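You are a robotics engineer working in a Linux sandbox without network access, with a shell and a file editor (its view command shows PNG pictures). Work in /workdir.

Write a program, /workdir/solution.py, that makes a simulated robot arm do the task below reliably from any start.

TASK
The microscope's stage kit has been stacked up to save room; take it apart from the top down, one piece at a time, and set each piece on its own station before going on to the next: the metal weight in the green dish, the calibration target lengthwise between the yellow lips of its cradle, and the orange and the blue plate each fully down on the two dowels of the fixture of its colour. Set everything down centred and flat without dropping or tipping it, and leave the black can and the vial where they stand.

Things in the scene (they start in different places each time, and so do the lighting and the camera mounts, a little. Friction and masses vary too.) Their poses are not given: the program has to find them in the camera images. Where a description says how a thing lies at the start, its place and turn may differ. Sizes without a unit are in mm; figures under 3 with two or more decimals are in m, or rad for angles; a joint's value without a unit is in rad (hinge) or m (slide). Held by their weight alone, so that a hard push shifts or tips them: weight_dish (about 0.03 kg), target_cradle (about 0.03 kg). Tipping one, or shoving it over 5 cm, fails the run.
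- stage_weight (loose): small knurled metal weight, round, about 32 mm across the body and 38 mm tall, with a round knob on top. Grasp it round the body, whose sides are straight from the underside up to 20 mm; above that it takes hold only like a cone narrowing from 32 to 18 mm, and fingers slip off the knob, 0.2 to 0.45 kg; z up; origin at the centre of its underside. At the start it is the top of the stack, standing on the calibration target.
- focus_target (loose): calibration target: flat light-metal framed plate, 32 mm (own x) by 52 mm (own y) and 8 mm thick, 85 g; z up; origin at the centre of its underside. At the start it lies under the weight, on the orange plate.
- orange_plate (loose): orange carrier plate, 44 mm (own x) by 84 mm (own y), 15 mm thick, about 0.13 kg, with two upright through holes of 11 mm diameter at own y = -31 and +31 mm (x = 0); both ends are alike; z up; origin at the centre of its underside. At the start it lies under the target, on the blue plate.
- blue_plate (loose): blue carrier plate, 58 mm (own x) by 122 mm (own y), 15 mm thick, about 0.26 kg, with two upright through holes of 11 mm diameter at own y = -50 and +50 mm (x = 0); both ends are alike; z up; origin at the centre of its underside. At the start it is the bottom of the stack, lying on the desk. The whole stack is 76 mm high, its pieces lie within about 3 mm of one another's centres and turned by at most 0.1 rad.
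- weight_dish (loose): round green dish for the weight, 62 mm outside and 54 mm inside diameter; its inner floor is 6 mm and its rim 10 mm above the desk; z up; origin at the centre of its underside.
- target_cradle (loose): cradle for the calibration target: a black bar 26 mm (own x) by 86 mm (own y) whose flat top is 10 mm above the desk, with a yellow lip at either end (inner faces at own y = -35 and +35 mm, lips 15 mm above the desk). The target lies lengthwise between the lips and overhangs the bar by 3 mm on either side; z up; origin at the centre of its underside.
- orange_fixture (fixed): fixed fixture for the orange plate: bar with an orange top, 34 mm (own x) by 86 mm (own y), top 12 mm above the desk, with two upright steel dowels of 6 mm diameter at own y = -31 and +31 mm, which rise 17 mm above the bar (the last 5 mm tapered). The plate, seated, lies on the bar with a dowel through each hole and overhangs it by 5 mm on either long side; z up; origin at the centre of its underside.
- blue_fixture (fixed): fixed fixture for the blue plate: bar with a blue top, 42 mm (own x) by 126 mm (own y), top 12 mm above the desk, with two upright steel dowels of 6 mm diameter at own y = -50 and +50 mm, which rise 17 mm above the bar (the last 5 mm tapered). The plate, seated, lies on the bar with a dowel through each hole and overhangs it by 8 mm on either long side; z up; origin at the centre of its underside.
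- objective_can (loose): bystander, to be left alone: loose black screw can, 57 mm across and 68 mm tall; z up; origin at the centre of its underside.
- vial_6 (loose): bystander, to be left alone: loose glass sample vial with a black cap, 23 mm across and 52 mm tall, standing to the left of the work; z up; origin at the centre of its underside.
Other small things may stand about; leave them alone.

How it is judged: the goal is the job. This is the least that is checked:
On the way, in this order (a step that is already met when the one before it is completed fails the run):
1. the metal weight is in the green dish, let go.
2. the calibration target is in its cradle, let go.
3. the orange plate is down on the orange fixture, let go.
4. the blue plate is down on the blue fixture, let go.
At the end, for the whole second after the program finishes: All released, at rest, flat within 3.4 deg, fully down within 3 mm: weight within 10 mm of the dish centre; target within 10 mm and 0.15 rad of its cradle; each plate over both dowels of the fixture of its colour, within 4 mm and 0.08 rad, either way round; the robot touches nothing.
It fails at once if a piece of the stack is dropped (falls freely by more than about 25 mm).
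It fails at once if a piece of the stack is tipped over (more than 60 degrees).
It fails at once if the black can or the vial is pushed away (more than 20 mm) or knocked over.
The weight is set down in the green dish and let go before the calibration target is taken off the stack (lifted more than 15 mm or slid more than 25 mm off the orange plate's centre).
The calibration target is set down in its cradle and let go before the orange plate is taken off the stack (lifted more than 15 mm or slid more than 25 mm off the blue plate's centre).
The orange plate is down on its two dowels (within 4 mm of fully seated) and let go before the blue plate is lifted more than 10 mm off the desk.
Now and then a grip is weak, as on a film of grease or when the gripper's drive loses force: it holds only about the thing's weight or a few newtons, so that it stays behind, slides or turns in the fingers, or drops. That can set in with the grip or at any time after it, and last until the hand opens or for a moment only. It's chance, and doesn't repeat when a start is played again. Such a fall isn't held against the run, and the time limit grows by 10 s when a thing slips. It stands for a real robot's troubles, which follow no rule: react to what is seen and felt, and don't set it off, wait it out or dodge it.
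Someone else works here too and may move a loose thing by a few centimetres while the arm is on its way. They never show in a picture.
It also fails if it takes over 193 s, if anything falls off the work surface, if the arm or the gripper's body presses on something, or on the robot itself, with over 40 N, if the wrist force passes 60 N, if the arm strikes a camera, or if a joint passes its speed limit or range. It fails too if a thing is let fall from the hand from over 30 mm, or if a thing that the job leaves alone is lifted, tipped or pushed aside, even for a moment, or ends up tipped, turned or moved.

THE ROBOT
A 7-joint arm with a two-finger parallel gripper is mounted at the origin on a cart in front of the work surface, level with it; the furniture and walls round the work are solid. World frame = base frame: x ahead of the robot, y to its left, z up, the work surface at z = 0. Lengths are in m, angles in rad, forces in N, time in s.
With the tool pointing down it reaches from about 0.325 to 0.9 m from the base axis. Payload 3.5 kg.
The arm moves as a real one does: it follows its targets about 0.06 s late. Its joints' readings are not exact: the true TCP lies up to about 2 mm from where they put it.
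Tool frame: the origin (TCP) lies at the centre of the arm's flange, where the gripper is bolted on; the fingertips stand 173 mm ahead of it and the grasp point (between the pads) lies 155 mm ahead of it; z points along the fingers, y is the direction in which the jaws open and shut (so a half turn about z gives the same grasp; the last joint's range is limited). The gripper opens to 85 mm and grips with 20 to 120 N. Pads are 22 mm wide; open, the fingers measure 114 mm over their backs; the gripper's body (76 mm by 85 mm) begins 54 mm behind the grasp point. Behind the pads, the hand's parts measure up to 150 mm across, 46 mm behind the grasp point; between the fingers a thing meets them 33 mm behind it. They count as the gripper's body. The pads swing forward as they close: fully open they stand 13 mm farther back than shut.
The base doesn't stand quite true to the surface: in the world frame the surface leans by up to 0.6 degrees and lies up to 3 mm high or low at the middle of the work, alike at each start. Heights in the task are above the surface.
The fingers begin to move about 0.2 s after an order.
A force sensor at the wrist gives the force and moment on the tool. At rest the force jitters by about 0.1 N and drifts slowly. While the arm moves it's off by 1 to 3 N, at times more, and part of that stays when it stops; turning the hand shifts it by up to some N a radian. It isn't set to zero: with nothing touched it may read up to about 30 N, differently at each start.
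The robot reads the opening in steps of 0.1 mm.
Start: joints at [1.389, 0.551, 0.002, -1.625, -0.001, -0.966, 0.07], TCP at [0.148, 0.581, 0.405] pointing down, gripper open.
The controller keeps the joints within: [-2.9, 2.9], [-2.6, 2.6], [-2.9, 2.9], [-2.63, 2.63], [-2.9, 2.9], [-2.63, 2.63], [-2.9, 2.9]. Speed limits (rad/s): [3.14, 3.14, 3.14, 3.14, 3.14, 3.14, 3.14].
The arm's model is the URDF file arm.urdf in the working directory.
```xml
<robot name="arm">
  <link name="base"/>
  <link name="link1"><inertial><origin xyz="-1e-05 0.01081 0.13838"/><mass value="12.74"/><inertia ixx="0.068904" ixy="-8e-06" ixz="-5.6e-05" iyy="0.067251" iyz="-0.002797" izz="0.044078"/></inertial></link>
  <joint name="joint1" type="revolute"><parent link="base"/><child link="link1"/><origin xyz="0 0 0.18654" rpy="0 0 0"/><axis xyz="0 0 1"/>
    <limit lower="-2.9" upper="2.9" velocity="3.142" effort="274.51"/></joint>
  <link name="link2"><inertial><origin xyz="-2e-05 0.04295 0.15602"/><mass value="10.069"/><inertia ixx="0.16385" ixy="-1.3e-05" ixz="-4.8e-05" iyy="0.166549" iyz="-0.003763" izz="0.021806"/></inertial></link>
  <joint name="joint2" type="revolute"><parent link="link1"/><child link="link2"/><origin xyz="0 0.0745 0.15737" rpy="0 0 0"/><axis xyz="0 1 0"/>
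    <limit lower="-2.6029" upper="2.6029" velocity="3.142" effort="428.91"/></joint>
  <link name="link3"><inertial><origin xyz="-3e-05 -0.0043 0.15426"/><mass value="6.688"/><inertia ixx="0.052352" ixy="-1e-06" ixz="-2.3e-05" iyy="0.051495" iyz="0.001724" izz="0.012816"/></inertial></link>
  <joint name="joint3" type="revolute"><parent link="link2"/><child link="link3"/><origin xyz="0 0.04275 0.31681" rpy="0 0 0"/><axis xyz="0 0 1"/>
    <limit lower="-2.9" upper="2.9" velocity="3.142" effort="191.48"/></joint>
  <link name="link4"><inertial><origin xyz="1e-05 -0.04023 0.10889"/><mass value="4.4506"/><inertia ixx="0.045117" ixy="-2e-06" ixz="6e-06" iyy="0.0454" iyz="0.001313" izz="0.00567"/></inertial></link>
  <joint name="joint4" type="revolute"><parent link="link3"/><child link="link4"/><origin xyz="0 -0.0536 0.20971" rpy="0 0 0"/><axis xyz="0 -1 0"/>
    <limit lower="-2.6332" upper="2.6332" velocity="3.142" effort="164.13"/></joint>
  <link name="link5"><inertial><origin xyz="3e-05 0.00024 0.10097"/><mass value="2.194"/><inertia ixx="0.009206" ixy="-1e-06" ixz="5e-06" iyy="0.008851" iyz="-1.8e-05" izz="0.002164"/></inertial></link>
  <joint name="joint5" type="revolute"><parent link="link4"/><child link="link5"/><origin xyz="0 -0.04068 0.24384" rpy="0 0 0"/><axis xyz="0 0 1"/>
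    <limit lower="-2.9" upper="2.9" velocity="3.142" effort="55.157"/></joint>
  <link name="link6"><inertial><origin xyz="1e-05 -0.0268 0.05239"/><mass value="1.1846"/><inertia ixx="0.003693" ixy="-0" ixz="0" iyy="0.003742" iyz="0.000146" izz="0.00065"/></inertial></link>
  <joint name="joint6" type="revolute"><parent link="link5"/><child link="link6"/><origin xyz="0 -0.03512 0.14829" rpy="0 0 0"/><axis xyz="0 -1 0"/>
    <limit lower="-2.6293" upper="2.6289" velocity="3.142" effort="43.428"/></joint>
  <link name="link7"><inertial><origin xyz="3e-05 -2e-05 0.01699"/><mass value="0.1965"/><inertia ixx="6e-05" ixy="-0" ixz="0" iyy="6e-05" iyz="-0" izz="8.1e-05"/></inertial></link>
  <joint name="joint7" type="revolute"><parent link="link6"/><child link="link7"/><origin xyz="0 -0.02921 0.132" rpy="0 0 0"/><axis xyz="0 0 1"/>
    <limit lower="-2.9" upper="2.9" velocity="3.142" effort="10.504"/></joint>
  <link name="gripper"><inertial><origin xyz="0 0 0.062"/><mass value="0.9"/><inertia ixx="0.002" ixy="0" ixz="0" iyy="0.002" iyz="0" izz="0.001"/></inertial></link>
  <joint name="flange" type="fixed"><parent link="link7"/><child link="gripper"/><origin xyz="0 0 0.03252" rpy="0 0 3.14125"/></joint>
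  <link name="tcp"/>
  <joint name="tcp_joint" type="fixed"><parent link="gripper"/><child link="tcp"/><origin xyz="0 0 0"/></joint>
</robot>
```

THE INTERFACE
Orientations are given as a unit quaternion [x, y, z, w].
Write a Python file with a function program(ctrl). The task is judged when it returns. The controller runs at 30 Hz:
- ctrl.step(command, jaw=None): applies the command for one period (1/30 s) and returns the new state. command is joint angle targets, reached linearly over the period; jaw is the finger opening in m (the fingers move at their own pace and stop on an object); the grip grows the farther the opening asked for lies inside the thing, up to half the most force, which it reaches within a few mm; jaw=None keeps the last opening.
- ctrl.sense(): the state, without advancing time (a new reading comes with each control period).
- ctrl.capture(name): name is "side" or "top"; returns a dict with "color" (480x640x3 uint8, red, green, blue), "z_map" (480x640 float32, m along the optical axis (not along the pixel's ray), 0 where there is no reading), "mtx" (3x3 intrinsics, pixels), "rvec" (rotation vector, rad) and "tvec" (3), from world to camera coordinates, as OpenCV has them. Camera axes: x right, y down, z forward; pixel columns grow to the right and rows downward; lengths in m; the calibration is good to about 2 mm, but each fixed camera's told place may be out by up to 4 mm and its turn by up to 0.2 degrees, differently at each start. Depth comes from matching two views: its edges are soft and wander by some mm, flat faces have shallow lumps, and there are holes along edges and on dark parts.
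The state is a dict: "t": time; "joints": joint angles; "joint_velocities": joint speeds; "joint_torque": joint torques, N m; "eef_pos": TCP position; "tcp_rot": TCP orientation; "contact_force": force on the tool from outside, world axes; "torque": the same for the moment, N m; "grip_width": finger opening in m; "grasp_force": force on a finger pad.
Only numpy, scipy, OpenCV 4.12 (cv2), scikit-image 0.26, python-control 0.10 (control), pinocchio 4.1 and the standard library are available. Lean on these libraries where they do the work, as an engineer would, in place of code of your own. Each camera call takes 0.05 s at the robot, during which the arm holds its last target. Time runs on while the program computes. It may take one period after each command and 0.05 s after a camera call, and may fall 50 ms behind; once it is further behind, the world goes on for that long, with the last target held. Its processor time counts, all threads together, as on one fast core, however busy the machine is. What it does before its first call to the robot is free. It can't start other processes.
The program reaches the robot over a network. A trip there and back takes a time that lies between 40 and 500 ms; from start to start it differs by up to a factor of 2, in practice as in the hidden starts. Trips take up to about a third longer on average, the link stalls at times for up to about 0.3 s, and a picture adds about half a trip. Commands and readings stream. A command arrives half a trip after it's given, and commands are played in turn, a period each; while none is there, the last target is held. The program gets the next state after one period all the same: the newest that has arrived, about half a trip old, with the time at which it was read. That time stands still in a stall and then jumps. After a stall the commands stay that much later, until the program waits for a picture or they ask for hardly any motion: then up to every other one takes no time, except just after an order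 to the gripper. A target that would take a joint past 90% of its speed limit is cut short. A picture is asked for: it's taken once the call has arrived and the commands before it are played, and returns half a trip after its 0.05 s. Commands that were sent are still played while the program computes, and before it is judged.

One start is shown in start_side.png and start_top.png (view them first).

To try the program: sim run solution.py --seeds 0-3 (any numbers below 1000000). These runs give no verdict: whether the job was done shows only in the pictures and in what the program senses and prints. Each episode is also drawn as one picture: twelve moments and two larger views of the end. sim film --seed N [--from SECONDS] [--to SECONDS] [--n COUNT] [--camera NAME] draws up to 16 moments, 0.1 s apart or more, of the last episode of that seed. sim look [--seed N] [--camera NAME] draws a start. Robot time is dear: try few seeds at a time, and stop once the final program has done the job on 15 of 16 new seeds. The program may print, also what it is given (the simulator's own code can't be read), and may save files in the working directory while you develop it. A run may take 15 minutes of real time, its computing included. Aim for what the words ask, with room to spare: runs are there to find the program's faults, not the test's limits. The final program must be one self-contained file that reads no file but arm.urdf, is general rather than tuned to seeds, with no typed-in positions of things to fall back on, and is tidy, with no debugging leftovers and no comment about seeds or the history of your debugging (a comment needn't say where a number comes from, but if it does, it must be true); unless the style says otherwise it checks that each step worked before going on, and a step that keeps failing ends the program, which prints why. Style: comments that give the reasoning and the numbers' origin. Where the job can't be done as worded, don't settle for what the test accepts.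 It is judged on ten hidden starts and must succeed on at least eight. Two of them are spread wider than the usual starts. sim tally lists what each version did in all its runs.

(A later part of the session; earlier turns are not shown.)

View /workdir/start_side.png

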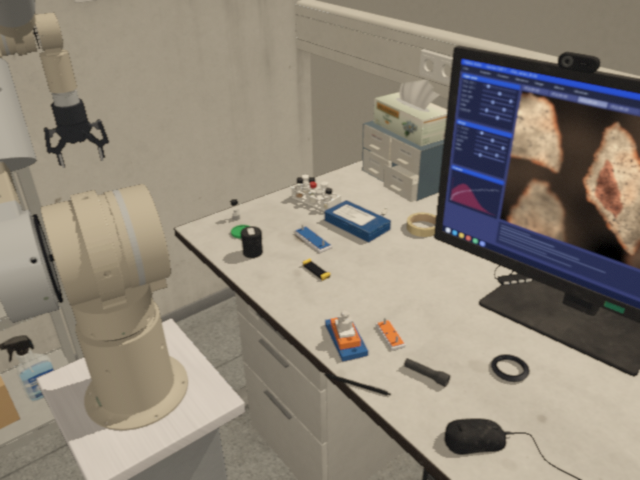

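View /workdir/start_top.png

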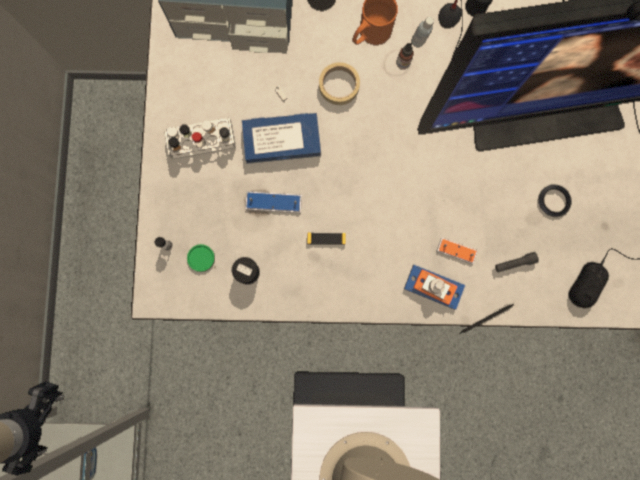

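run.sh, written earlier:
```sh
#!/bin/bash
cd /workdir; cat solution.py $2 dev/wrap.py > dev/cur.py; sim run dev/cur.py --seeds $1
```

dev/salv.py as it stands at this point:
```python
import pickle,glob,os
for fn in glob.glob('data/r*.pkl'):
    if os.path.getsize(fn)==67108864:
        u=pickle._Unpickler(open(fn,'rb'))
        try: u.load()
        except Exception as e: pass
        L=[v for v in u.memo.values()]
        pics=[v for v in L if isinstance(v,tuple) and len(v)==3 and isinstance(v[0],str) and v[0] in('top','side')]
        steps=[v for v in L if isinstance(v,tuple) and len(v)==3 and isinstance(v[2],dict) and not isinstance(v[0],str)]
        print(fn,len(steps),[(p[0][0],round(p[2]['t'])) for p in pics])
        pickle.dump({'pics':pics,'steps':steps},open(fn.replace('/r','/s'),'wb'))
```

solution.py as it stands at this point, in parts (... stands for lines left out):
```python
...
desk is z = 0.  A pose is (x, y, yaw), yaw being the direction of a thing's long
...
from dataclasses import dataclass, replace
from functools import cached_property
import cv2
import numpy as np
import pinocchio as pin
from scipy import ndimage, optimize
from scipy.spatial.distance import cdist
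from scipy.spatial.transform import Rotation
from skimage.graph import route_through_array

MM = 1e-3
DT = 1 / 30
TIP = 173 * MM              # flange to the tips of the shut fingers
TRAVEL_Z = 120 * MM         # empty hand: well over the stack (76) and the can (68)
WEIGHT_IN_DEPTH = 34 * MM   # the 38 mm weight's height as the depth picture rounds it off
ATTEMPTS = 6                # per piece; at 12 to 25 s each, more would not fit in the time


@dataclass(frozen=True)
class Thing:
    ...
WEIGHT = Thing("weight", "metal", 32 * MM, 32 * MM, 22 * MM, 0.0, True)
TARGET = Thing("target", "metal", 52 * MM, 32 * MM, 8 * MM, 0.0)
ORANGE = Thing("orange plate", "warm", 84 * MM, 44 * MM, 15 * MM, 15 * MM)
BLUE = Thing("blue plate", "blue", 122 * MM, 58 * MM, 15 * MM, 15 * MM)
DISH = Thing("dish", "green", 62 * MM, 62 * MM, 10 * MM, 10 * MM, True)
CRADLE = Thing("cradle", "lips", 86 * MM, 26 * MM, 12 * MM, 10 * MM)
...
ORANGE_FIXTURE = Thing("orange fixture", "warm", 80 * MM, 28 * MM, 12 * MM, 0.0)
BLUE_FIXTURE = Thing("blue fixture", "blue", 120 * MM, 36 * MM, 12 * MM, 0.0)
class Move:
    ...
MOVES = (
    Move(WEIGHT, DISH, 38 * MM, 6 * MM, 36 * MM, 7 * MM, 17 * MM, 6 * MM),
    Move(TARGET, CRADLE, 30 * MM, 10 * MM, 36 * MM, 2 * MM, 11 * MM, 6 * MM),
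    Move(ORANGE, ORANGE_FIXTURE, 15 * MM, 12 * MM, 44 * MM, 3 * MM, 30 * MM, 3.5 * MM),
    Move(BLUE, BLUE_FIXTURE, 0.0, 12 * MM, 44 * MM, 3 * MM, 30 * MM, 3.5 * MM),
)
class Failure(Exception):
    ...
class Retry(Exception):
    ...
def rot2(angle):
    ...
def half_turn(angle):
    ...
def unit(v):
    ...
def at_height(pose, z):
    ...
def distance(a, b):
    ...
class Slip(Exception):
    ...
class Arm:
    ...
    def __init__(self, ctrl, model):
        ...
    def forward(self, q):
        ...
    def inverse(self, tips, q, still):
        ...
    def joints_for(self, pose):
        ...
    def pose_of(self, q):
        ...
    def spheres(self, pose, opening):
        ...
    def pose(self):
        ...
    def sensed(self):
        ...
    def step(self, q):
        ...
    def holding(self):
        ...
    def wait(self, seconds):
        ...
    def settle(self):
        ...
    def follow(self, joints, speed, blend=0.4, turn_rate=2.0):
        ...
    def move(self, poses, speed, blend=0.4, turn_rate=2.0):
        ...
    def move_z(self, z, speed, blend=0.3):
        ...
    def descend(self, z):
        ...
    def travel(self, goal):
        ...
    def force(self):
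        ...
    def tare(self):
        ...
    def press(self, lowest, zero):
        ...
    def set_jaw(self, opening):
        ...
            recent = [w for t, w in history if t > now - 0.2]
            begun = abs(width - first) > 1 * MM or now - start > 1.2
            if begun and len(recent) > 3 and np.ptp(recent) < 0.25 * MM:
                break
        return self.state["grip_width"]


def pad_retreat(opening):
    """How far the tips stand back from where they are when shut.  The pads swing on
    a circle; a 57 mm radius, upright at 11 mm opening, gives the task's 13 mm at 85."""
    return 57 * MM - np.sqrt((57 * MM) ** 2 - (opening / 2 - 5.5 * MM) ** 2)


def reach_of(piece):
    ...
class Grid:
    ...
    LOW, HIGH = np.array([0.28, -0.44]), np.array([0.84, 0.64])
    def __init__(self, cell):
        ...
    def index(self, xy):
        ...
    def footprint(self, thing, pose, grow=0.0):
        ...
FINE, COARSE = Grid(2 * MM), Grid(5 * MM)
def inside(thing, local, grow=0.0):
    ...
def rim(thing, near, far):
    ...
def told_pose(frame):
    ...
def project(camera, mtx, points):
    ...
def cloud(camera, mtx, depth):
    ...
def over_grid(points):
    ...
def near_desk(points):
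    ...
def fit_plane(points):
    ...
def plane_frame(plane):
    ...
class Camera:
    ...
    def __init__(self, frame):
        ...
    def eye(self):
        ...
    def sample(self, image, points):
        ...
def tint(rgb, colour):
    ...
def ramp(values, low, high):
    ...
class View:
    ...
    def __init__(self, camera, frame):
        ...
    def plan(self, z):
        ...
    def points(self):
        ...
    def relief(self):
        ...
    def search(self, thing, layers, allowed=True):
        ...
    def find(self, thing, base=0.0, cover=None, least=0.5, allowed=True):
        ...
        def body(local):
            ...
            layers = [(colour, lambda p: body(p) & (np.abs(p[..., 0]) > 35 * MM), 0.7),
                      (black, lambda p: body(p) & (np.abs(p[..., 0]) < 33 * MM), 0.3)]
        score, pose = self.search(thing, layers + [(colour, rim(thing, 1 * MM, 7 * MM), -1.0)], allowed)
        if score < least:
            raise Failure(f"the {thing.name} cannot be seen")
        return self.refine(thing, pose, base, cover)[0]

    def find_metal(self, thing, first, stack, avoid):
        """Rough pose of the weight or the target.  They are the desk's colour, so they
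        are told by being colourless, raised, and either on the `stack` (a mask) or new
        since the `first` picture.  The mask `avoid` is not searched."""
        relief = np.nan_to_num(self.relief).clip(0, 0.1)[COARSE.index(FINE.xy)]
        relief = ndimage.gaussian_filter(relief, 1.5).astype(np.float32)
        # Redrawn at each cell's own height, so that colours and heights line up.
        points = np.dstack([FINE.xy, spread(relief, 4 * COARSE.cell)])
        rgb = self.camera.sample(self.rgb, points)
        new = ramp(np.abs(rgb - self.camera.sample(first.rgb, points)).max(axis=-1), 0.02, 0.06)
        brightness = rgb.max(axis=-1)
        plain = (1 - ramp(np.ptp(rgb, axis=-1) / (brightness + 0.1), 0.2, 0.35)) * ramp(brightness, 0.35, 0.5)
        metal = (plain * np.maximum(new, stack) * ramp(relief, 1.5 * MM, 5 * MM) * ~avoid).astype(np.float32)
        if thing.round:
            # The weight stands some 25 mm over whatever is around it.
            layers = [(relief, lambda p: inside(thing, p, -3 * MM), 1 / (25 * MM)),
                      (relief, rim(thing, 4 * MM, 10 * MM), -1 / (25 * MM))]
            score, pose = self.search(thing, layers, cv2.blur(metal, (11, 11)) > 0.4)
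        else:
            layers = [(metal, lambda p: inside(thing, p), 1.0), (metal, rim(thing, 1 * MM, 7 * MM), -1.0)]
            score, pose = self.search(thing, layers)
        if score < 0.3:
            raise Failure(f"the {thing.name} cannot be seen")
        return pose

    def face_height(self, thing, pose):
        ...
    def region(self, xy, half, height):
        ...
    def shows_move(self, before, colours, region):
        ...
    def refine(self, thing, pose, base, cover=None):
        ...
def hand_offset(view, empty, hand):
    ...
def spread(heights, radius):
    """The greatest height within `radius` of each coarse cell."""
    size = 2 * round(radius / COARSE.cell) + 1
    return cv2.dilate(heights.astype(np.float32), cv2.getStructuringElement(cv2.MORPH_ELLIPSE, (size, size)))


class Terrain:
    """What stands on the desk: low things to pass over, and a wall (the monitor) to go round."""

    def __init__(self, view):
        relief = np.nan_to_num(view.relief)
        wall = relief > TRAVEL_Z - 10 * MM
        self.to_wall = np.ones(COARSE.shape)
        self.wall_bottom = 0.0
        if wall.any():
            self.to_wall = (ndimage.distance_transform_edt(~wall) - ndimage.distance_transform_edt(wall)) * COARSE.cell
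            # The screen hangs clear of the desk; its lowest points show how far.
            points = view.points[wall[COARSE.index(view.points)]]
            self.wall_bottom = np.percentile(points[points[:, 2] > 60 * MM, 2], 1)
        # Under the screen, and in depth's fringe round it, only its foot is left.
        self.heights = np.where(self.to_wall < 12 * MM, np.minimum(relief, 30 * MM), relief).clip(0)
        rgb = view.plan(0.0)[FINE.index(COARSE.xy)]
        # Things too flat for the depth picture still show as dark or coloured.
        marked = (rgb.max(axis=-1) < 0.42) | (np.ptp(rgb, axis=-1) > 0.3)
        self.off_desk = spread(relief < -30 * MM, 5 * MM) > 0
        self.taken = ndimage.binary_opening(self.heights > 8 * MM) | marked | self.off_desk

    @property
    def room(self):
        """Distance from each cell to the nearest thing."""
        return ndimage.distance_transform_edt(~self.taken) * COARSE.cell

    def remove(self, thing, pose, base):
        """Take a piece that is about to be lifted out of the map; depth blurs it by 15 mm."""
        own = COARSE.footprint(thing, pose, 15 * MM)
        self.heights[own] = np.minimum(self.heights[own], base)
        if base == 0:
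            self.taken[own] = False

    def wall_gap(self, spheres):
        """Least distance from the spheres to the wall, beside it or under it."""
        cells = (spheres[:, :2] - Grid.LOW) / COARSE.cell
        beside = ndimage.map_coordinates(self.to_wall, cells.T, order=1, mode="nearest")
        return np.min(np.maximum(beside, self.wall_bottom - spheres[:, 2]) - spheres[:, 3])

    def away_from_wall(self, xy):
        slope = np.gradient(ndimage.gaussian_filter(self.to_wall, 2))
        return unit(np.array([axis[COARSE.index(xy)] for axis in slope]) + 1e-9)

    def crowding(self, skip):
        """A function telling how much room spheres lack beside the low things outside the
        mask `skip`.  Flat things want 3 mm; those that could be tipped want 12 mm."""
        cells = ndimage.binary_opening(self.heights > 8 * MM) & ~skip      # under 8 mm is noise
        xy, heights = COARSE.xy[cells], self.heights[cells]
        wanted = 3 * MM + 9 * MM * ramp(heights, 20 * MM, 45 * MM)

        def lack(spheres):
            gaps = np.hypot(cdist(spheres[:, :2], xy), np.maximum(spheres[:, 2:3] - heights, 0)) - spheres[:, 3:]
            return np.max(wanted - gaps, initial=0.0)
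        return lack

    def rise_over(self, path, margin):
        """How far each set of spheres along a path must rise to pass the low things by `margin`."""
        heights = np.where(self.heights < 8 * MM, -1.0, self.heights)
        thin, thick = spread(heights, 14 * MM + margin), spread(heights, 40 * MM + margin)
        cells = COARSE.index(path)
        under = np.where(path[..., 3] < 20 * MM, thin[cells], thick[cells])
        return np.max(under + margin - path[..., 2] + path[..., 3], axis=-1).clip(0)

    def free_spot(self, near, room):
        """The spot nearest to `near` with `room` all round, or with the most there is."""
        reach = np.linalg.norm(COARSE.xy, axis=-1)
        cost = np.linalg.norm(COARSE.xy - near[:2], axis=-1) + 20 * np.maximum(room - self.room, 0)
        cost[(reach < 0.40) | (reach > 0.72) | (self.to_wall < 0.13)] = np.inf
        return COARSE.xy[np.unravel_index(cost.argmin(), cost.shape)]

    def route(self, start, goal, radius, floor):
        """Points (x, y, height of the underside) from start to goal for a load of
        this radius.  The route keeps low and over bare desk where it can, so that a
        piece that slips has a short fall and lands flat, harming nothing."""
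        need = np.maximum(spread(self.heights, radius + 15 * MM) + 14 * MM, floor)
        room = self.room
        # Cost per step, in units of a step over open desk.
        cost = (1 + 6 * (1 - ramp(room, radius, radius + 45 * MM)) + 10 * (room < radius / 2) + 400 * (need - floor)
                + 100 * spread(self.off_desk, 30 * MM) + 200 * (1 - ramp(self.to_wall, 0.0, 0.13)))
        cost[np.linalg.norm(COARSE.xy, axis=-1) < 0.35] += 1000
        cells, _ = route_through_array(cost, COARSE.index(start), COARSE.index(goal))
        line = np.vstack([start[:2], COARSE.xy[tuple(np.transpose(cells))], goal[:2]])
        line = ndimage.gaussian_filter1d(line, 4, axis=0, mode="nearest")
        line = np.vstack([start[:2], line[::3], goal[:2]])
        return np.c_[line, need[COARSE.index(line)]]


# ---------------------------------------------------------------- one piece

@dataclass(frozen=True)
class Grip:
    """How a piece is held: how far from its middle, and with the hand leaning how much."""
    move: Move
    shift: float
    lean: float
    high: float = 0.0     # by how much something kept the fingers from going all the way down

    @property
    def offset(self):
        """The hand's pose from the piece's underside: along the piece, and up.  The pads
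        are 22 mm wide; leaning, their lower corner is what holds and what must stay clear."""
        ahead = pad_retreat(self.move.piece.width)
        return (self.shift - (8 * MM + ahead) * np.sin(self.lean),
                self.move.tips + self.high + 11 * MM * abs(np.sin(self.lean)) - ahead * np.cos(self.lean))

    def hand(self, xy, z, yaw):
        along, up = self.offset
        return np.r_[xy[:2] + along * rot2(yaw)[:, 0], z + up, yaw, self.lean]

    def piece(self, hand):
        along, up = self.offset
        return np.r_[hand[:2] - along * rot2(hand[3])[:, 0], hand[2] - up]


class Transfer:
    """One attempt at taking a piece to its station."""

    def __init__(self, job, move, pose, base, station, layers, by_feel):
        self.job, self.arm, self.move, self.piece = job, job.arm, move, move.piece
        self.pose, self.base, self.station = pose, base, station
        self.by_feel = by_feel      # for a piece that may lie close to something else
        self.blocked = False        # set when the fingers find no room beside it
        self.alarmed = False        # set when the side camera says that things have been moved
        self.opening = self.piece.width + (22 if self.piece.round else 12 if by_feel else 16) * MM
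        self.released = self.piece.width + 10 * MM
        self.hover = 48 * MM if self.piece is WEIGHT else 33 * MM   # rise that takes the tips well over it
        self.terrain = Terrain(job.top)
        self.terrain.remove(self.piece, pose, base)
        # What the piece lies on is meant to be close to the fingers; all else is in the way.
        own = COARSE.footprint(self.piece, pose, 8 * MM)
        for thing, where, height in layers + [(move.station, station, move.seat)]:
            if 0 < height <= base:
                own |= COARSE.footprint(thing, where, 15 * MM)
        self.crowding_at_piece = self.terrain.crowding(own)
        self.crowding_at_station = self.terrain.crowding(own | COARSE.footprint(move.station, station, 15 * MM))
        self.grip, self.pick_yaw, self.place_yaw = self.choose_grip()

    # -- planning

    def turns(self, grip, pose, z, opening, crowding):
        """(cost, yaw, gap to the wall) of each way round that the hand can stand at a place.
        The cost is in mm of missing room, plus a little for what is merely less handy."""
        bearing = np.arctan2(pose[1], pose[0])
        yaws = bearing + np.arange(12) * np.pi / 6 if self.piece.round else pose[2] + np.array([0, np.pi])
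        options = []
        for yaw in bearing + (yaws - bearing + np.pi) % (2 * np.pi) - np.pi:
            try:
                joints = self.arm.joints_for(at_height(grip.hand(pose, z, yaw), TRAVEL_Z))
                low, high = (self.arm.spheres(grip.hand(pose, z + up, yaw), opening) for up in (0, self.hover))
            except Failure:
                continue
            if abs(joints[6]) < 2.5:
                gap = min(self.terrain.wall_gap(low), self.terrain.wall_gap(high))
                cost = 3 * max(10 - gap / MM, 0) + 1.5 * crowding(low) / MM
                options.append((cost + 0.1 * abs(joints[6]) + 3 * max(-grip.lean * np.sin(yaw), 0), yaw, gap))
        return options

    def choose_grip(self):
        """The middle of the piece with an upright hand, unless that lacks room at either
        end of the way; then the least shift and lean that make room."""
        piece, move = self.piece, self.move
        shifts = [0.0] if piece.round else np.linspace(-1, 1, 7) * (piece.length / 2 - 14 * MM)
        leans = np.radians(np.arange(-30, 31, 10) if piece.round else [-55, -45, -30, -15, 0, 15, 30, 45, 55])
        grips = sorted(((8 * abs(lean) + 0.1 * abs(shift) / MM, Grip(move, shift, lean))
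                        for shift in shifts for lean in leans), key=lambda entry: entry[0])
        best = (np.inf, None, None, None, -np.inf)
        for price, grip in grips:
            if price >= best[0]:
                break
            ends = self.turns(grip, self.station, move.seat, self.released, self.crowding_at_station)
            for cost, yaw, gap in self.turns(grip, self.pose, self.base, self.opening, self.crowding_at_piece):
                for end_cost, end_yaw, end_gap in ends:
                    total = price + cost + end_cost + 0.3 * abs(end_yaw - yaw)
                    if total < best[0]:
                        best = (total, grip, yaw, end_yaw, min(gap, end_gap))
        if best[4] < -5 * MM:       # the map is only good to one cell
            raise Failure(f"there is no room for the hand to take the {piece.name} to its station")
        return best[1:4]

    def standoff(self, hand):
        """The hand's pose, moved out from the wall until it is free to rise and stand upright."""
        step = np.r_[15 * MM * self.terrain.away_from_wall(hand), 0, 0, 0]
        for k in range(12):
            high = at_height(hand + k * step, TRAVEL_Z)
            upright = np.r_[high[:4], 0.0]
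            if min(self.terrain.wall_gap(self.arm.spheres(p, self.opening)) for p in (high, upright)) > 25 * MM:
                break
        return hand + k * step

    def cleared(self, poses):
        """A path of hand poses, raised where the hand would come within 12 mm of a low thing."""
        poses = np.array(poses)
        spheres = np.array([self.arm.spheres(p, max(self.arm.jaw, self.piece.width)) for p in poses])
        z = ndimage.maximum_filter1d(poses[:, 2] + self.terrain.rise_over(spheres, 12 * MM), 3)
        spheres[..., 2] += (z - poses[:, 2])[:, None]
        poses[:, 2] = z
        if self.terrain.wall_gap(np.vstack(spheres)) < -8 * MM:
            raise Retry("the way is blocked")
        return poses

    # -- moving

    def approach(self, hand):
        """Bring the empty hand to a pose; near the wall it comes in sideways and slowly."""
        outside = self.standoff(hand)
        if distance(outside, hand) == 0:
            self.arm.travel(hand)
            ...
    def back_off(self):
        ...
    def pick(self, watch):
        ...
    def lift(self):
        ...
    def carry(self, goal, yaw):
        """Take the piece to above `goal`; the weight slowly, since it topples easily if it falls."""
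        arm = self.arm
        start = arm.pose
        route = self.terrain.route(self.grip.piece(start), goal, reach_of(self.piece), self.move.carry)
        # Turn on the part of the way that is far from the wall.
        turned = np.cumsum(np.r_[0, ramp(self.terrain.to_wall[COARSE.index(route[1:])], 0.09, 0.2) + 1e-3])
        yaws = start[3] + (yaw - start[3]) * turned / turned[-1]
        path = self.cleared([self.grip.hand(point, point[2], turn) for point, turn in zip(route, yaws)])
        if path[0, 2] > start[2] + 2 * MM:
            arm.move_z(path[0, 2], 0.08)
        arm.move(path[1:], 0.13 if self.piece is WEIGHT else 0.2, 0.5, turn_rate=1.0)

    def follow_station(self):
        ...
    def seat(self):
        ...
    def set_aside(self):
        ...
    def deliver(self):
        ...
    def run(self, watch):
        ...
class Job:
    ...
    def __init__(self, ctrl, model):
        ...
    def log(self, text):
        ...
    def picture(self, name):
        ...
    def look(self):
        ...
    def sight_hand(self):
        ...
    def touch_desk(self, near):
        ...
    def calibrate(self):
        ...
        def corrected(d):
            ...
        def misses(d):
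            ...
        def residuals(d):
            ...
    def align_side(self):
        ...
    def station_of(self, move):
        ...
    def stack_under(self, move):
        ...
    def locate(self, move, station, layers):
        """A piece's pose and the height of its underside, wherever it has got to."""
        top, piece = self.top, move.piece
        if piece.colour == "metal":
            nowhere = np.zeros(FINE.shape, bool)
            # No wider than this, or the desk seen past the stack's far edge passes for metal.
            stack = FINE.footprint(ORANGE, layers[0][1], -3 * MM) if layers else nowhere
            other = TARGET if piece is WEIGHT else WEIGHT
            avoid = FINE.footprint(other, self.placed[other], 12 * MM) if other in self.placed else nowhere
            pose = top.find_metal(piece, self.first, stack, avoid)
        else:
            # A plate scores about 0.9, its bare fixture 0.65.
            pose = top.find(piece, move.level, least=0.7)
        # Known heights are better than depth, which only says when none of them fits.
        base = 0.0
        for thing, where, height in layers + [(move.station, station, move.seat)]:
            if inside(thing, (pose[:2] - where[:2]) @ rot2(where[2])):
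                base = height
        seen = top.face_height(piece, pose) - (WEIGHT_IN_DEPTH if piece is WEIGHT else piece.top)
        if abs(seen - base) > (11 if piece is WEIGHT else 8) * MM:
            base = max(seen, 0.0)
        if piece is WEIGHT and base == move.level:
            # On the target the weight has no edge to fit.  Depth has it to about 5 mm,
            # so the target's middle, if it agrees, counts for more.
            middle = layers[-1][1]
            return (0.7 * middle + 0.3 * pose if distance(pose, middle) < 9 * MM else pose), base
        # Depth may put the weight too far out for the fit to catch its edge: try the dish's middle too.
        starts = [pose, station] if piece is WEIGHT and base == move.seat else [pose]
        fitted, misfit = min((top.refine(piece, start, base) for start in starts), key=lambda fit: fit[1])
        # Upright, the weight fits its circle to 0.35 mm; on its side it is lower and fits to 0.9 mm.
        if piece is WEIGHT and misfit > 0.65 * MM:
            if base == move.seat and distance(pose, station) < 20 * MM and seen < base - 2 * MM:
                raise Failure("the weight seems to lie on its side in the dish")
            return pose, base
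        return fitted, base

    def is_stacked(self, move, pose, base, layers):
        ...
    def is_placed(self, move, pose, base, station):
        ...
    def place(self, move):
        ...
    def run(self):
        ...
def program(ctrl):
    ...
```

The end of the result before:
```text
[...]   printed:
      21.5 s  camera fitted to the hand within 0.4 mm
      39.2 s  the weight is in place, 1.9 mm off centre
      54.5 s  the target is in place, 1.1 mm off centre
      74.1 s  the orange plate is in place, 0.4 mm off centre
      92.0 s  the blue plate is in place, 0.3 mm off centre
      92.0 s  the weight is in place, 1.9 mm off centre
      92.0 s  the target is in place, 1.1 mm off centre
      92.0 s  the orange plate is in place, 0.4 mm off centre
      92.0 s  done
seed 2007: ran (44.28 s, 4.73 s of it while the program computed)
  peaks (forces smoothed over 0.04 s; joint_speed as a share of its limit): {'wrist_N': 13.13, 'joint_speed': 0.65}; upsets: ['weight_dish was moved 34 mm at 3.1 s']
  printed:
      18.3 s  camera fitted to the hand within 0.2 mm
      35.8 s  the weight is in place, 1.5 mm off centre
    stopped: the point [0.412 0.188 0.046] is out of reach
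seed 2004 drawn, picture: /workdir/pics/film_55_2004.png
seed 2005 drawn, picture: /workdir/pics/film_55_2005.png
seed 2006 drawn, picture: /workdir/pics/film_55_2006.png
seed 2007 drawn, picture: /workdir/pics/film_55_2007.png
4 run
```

```bash
cd /workdir && cat > dev/tb.py <<'E'

_run=Job.run
def _r(self):
    try:_run(self)
    except Exception:
        import traceback;print(traceback.format_exc());raise
Job.run=_r
_loc=Job.locate
def _l(self,move,station,layers):
    r=_loc(self,move,station,layers);print('   locate',move.piece.name,r[0].round(4),round(r[1],4),'station',station.round(4));return r
Job.locate=_l
_cg=Transfer.choose_grip
def _c(self):
    r=_cg(self);print('   grip',r[0].shift,r[0].lean,r[1:]);return r
Transfer.choose_grip=_c
E
dev/run.sh 2007 dev/tb.py; dev/run.sh 2004 dev/tb.py
```

View /workdir/pics/film_55_2007.png

View /workdir/pics/film_55_2004.png

```text
seed 2007: ran (59.94 s, 6.12 s of it while the program computed)
  peaks (forces smoothed over 0.04 s; joint_speed as a share of its limit): {'wrist_N': 13.48, 'joint_speed': 0.65}; upsets: ['weight_dish was moved 34 mm at 3.1 s']
  printed:
      18.6 s  camera fitted to the hand within 0.2 mm
       locate weight [0.4753 0.2694 2.0346] 0.038 station [0.6019 0.0293 0.    ]
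       grip 0.0 0.0 (np.float64(0.5156679728850215), np.float64(0.5722876041521738))
       locate weight [0.6008 0.0293 0.    ] 0.006 station [0.6019 0.0293 0.    ]
      37.8 s  the weight is in place, 1.0 mm off centre
       locate target [0.4758 0.269  2.9066] 0.03 station [ 0.6917 -0.1603  1.3582]
       grip -0.008000000000000002 -0.9599310885968813 (np.float64(-0.235031559788764), np.float64(1.3582220063230697))
      44.6 s  target: the grip gave way
       locate target [0.4765 0.2696 2.9089] 0.03 station [ 0.6918 -0.1603  1.3574]
       grip -0.008000000000000002 -0.9599310885968813 (np.float64(-0.23267747234910185), np.float64(1.3573920894670142))
    Traceback (most recent call last):
      File "/workdir/dev/cur.py", line 1272, in _r
        try:_run(self)
            ~~~~^^^^^^
      File "/workdir/dev/cur.py", line 1258, in run
        self.place(move)
        ~~~~~~~~~~^^^^^^
      File "/workdir/dev/cur.py", line 1249, in place
        transfer.run(watch=not (last and last.alarmed and distance(last.pose, pose) < 2 * MM))
        ~~~~~~~~~~~~^^^^^^^^^^^^^^^^^^^^^^^^^^^^^^^^^^^^^^^^^^^^^^^^^^^^^^^^^^^^^^^^^^^^^^^^^^
      File "/workdir/dev/cur.py", line 1014, in run
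        self.deliver()
        ~~~~~~~~~~~~^^
      File "/workdir/dev/cur.py", line 993, in deliver
        self.carry(self.station, self.place_yaw)
        ~~~~~~~~~~^^^^^^^^^^^^^^^^^^^^^^^^^^^^^^
      File "/workdir/dev/cur.py", line 909, in carry
        path = self.cleared([self.grip.hand(point, point[2], turn) for point, turn in zip(route, yaws)])
      File "/workdir/dev/cur.py", line 837, in cleared
        spheres = np.array([self.arm.spheres(p, max(self.arm.jaw, self.piece.width)) for p in poses])
                            ~~~~~~~~~~~~~~~~^^^^^^^^^^^^^^^^^^^^^^^^^^^^^^^^^^^^^^^^
      File "/workdir/dev/cur.py", line 173, in spheres
        hand = self.forward(self.joints_for(pose))
                            ~~~~~~~~~~~~~~~^^^^^^
      File "/workdir/dev/cur.py", line 160, in joints_for
        return self.inverse(pin.SE3(pin.rpy.rpyToMatrix(np.pi, lean, yaw), np.array(pose[:3])), guess, 4)
               ~~~~~~~~~~~~^^^^^^^^^^^^^^^^^^^^^^^^^^^^^^^^^^^^^^^^^^^^^^^^^^^^^^^^^^^^^^^^^^^^^^^^^^^^^^
      File "/workdir/dev/cur.py", line 151, in inverse
        raise Failure(f"the point {tips.translation.round(3)} is out of reach")
    program.Failure: the point [0.421 0.2   0.046] is out of reach
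    
    stopped: the point [0.421 0.2   0.046] is out of reach
    record 7119
seed 2007 drawn, picture: /workdir/pics/film_56_2007.png
1 run
seed 2004: ran (88.37 s, 7.52 s of it while the program computed)
  peaks (forces smoothed over 0.04 s; joint_speed as a share of its limit): {'wrist_N': 27.41, 'joint_speed': 0.64}; upsets: ['weight_dish was moved 35 mm at 3.0 s']
  printed:
      20.3 s  camera fitted to the hand within 0.3 mm
       locate weight [0.5979 0.3125 0.5086] 0.038 station [0.597  0.1332 0.    ]
       grip 0.0 0.0 (np.float64(0.4816019099527322), np.float64(0.21944727428991007))
       locate weight [0.5972 0.1335 0.    ] 0.006 station [0.597  0.1332 0.    ]
      36.4 s  the weight is in place, 0.4 mm off centre
       locate target [0.5969 0.3119 0.7234] 0.03 station [ 0.6282 -0.0475  1.7181]
       grip 0.0 0.0 (np.float64(0.7234467701066936), np.float64(1.7180558231062868))
       locate target [ 0.6279 -0.0468  1.724 ] 0.01 station [ 0.6282 -0.0474  1.7167]
      51.3 s  the target is in place, 0.7 mm off centre
       locate orange plate [0.5988 0.3111 0.7221] 0.015 station [ 0.4375 -0.0586  1.6054]
       grip 0.0 0.0 (np.float64(0.7220866745321368), np.float64(1.6054335340031898))
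       locate orange plate [ 0.4376 -0.0591  1.612 ] 0.012 station [ 0.4375 -0.0586  1.6054]
      70.0 s  the orange plate is in place, 0.5 mm off centre
       locate blue plate [0.5977 0.3113 0.7152] 0.0 station [0.458  0.3402 1.6856]
       grip 0.0 0.0 (np.float64(0.715180623088), np.float64(1.6855701514233088))
       locate blue plate [0.4577 0.341  1.6859] 0.012 station [0.458  0.3402 1.6856]
      85.7 s  the blue plate is in place, 0.9 mm off centre
       locate weight [0.5973 0.1336 0.    ] 0.006 station [0.597  0.1332 0.    ]
      85.7 s  the weight is in place, 0.5 mm off centre
       locate target [ 0.6279 -0.0468  1.7219] 0.01 station [ 0.6282 -0.0475  1.7168]
      85.7 s  the target is in place, 0.7 mm off centre
       locate orange plate [ 0.4376 -0.0591  1.612 ] 0.012 station [ 0.4375 -0.0586  1.6054]
      85.7 s  the orange plate is in place, 0.6 mm off centre
      85.7 s  done
    record 5454
seed 2004 drawn, picture: /workdir/pics/film_57_2004.png
1 run
```

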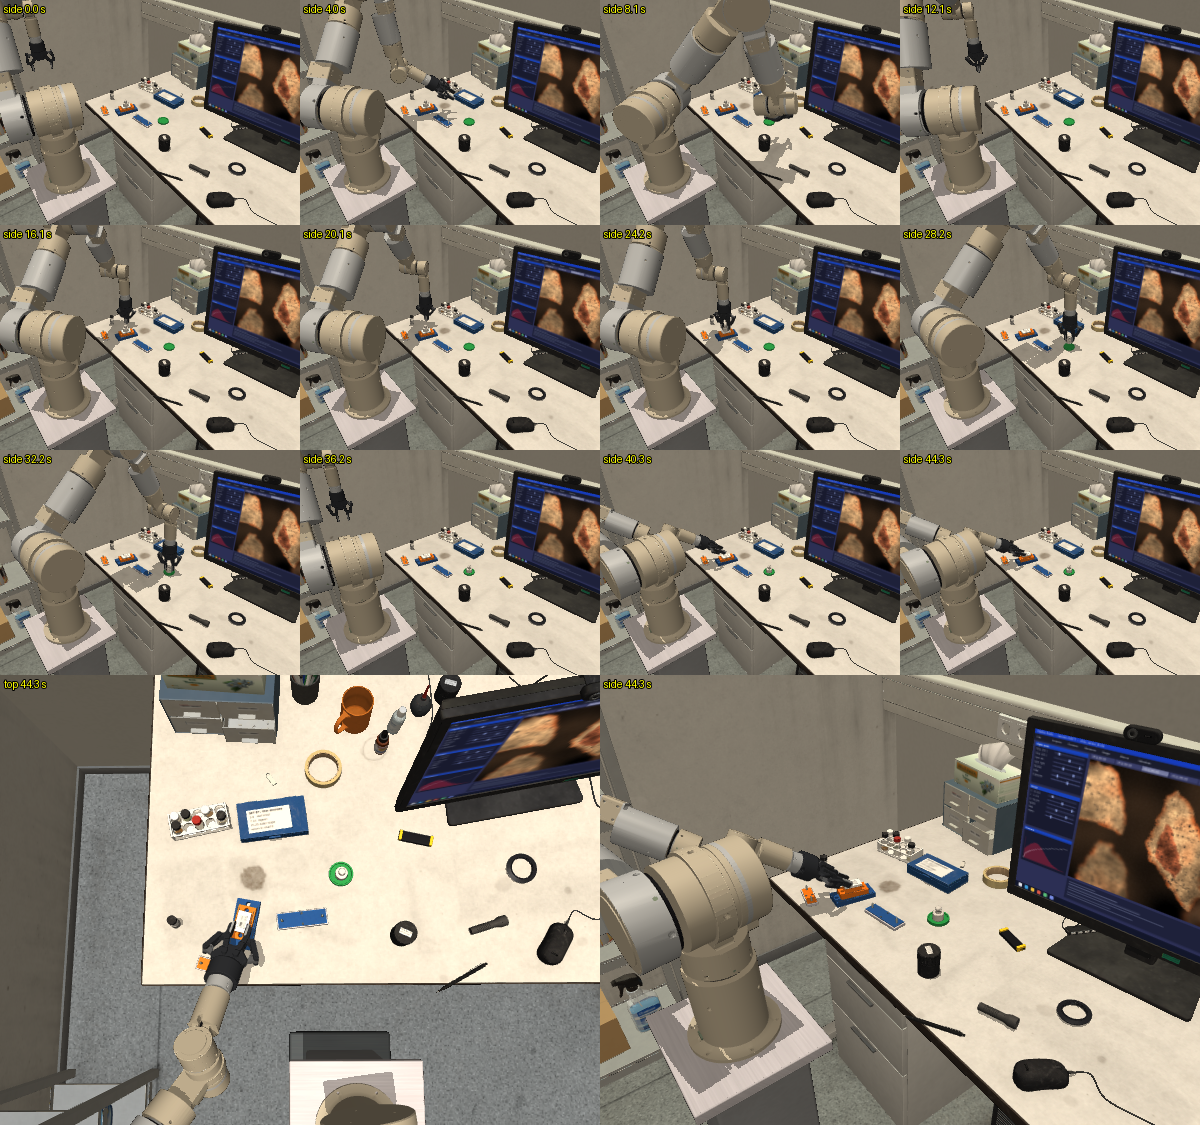

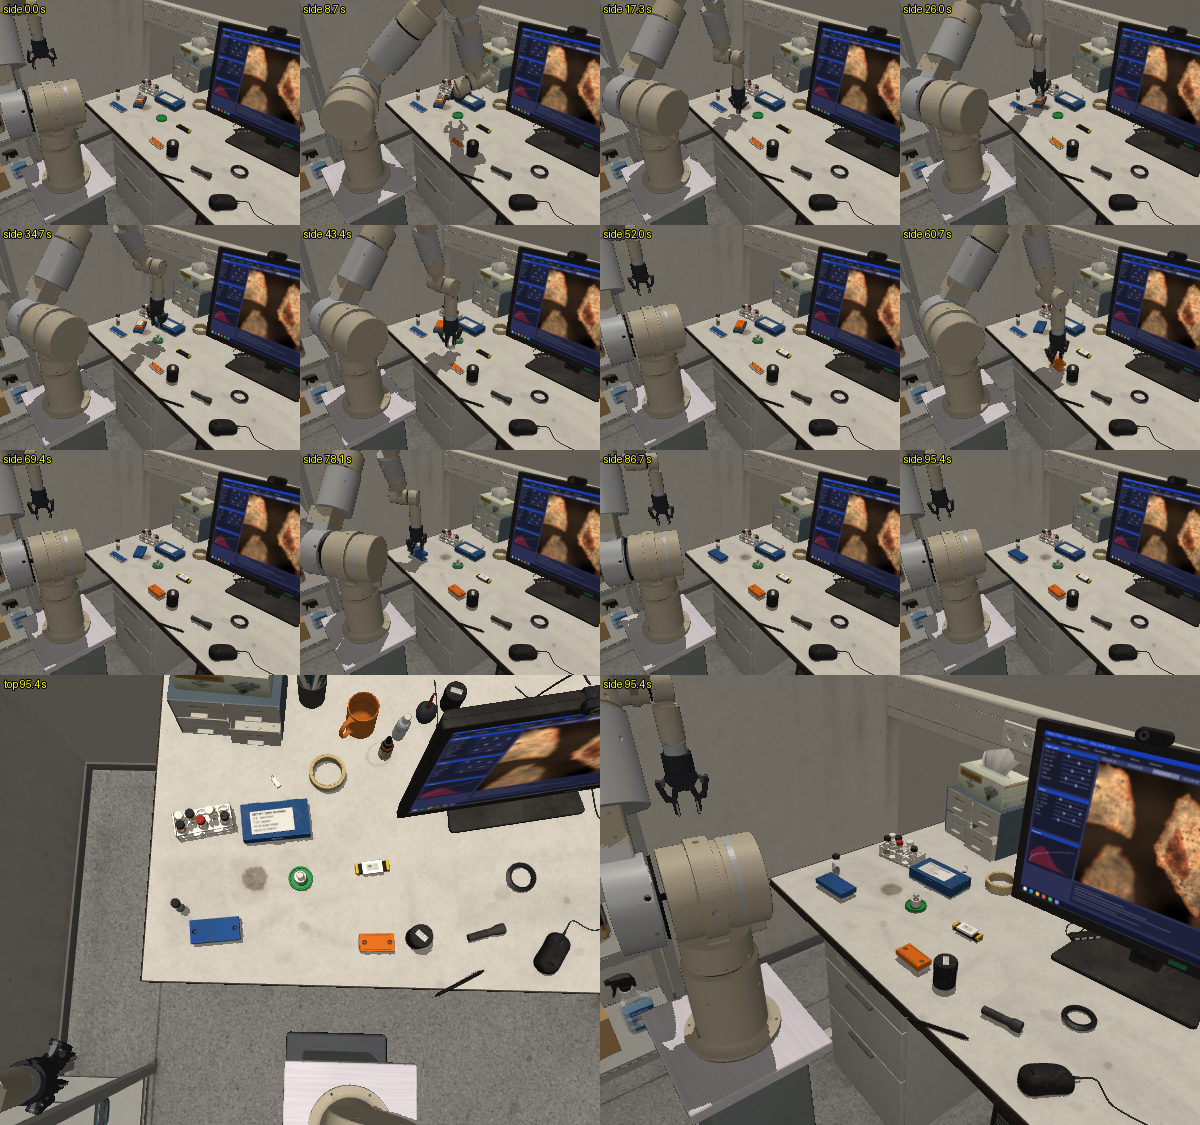

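```bash
cd /workdir && cat > dev/b5.py <<'E'
import sys,pickle,glob
sys.path.insert(0,'/workdir')
from solution import *
S=View.search;last={}
def search(self,thing,layers,allowed=True):
    r=S(self,thing,layers,allowed);last['im']=layers[0][0];last['r']=r;last['layers']=layers;return r
View.search=search
ims=[]
for fn in sorted(glob.glob('data/r*.pkl')):
    try:
        r=pickle.load(open(fn,'rb'));P=r['pics']
        if r['job'] is None: continue
        try:P=P+pickle.load(open(fn.replace('/r','/x'),'rb'))
        except Exception:pass
        c=Camera(P[0][1]);c.pose=pin.SE3(r['job'][0])
    except Exception as e: continue
    tops=[k for k,p in enumerate(P) if p[0]=='top']
    if len(tops)<11: continue
    first=View(c,P[tops[7]][1]);top=View(c,P[tops[-1]][1])
    try:
        d=top.find(DISH,cover=WEIGHT);cr=top.find(CRADLE,cover=TARGET)
        z=np.zeros(FINE.shape,bool)
        p=top.find_metal(TARGET,first,z,FINE.footprint(WEIGHT,d,12*MM))
    except Failure as e: print(fn,e);continue
    s=last['r'][0];im=last['im'];L=last['layers']
    s2=S(top,TARGET,L,~FINE.footprint(TARGET,p,25*MM))
    print(fn,'score %.2f off cradle %.1f second %.2f'%(s,distance(p,cr)/MM,s2[0]),s2[1].round(3))
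    if '5454' in fn: cv2.imwrite('dev/o.png',cv2.resize(np.vstack([np.dstack([im*255]*3),(top.plan(.02)[...,::-1]*200).clip(0,255)]).astype(np.uint8),None,fx=2,fy=2,interpolation=cv2.INTER_NEAREST))
E
python dev/b5.py
```

View /workdir/dev/o.png

```text
data/r1644.pkl score 0.66 off cradle 1.6 second 0.24 [ 0.618 -0.028  1.571]
data/r1876.pkl score 0.69 off cradle 2.8 second 0.17 [0.45  0.032 0.   ]
data/r2209.pkl score 0.76 off cradle 1.6 second 0.21 [ 0.63  -0.118  2.749]
data/r2647.pkl score 0.72 off cradle 1.2 second 0.22 [0.512 0.272 0.   ]
data/r3219.pkl score 0.66 off cradle 2.4 second 0.25 [0.578 0.15  0.   ]
data/r3890.pkl score 0.79 off cradle 1.7 second 0.25 [0.416 0.228 0.   ]
data/r5415.pkl score 0.69 off cradle 0.5 second 0.19 [0.542 0.354 0.   ]
data/r5454.pkl score 0.67 off cradle 1.5 second 0.30 [0.436 0.296 1.571]
data/r5481.pkl score 0.77 off cradle 1.2 second 0.14 [ 0.45  -0.04   1.571]
data/r5569.pkl score 0.75 off cradle 0.3 second 0.29 [0.546 0.392 0.   ]
data/r6.pkl score 0.65 off cradle 6.3 second 0.23 [0.672 0.05  2.225]
data/r6437.pkl score 0.76 off cradle 2.2 second 0.24 [0.592 0.244 1.571]
data/r7338.pkl score 0.78 off cradle 2.1 second 0.44 [0.648 0.19  1.571]
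data/r7858.pkl score 0.76 off cradle 1.1 second 0.41 [0.546 0.444 0.   ]
data/r8989.pkl score 0.74 off cradle 2.1 second 0.25 [0.366 0.234 1.571]
```

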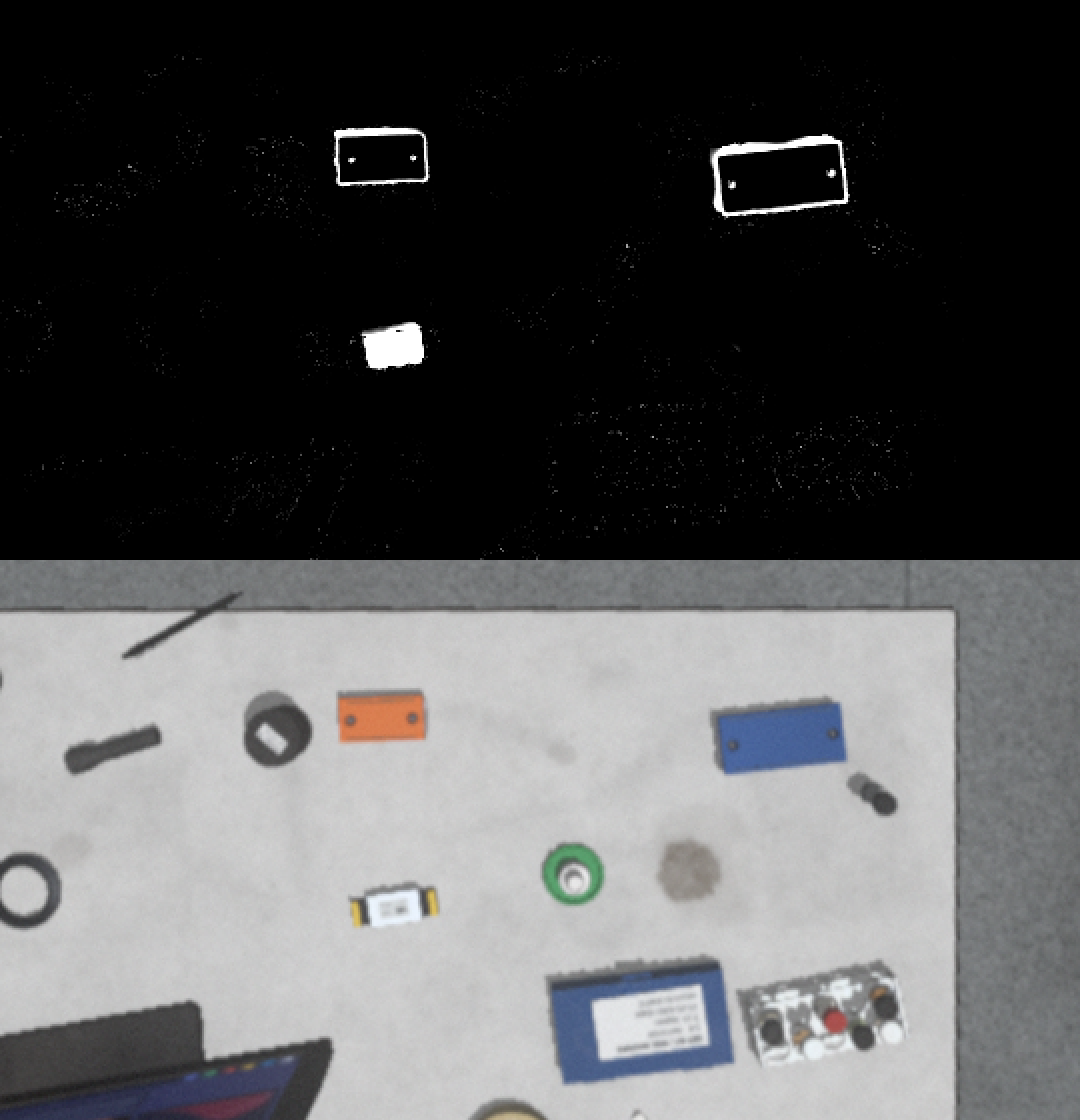

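```bash
cd /workdir && python - <<'E'
s=open('solution.py').read()
def rep(a,b):
    global s
    assert s.count(a)==1,a
    s=s.replace(a,b)
rep('''    def find_metal(self, thing, first, stack, avoid):
        """Rough pose of the weight or the target.  They are the desk's colour, so they
        are told by being colourless, raised, and either on the `stack` (a mask) or new
        since the `first` picture.  The mask `avoid` is not searched."""''','''    def find_metal(self, thing, first, stack, station, avoid):
        """Rough pose of the weight or the target.  They are the desk's colour, so they
        are told by being colourless, raised, and either on the `stack` or new since the
        `first` picture.  `stack`, `station` and `avoid` (not searched) are masks."""''')
rep('''            score, pose = self.search(thing, layers)
        if score < 0.3:''','''            # A lump in the depth over newly bared desk can outscore the target, so
            # the open desk is searched only if it is in neither of its proper places.
            score, pose = self.search(thing, layers, stack | station)
            if score < 0.55:    # in those places it scores 0.65 to 0.9
                score, pose = self.search(thing, layers)
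        if score < 0.3:''')
rep("top.find_metal(piece, self.first, stack, avoid)","top.find_metal(piece, self.first, stack, FINE.footprint(move.station, station), avoid)")

rep('''TRAVEL_Z = 120''','''WRIST = TIP + 165 * MM      # joint 6 to the same tips, by the URDF
TRAVEL_Z = 120''')
rep('''def pad_retreat(opening):''','''def overreach(xy, yaws, lean):
    """How far, at the worst of these yaws, fingertips at xy put the wrist outside its
    easy range: the task's 0.325 to 0.9 m from the base axis, less some margin."""
    wrists = xy[..., None, :] + WRIST * np.sin(lean) * np.c_[np.cos(yaws), np.sin(yaws)]
    reach = np.linalg.norm(wrists, axis=-1)
    return np.maximum(0.35 - reach, reach - 0.85).max(axis=-1).clip(0)


def pad_retreat(opening):''')
rep('''    def route(self, start, goal, radius, floor):
        """Points (x, y, height of the underside) from start to goal for a load of
        this radius.  The route keeps low and over bare desk where it can, so that a
        piece that slips has a short fall and lands flat, harming nothing."""''','''    def route(self, start, goal, radius, floor, beyond):
        """Points (x, y, height of the underside) from start to goal for a load of
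        this radius.  The route keeps low and over bare desk where it can, so that a
        piece that slips has a short fall and lands flat, harming nothing.  `beyond`
        is how far each cell is out of the arm's easy range."""''')
rep('''        cost[np.linalg.norm(COARSE.xy, axis=-1) < 0.35] += 1000
''','''        cost += 1000 * beyond / (20 * MM)
''')
rep('''        route = self.terrain.route(self.grip.piece(start), goal, reach_of(self.piece), self.move.carry)
        # Turn on the part of the way that is far from the wall.
        turned = np.cumsum(np.r_[0, ramp(self.terrain.to_wall[COARSE.index(route[1:])], 0.09, 0.2) + 1e-3])
        yaws = start[3] + (yaw - start[3]) * turned / turned[-1]
        path = self.cleared([self.grip.hand(point, point[2], turn) for point, turn in zip(route, yaws)])
''','''        path = self.carry_path(start, goal, yaw)
''')
rep('''    # -- moving
''','''    def carry_path(self, start, goal, yaw):
        """Hand poses that take the held piece from the hand pose `start` to above `goal`."""
        beyond = overreach(COARSE.xy, np.linspace(start[3], yaw, 9), self.grip.lean)
        route = self.terrain.route(self.grip.piece(start), goal, reach_of(self.piece), self.move.carry, beyond)
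        # Turn on the part of the way that is far from the wall and within reach at any yaw.
        cells = COARSE.index(route[1:])
        free = (ramp(self.terrain.to_wall[cells], 0.09, 0.2) + 1e-3) * (1.001 - ramp(beyond[cells], 0.0, 20 * MM))
        turned = np.cumsum(np.r_[0, free])
        yaws = start[3] + (yaw - start[3]) * turned / turned[-1]
        return self.cleared([self.grip.hand(point, point[2], turn) for point, turn in zip(route, yaws)])

    # -- moving
''')
rep('''                cost = 3 * max(10 - gap / MM, 0) + 1.5 * crowding(low) / MM
''','''                cost = 3 * max(10 - gap / MM, 0) + (1.5 * crowding(low) + 0.3 * overreach(pose[:2], yaw, grip.lean)) / MM
''')
open('solution.py','w').write(s)
E
cat > dev/b6.py <<'E'
import sys,pickle,glob,time
sys.path.insert(0,'/workdir')
from solution import *
model=pin.buildModelFromUrdf('arm.urdf')
class C:
    def sense(s): return {'joints':[1.389,0.551,0.002,-1.625,-0.001,-0.966,0.07]}
a=Arm(C(),model)
for lean in (-.9,.9):
  q=a.joints_for(np.r_[.6,0,.05,0,lean]);a.forward(q);print(lean,a.data.oMi[6].translation.round(3), .6+WRIST*np.sin(lean))
E
python dev/b6.py; ls dev; ls data | wc -l
```

```text
-0.9 [0.33  0.028 0.252] 0.33523550454591056
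0.9 [0.863 0.029 0.261] 0.8647644954540894
a1.py
a2.py
a3.py
a4.py
a5.py
a6.py
a7.py
a8.py
a9.py
b1.py
b2.py
b3.py
b4.py
b5.py
b6.py
cur.py
exp1.py
grab.py
inject.py
inject2.py
inject3.py
o.png
run.sh
salv.py
stats.pkl
t0.py
t1.py
t2.py
t3.py
t4.py
tb.py
v.py
v1.py
v2.py
v_before_mask.py
wrap.py
34
```

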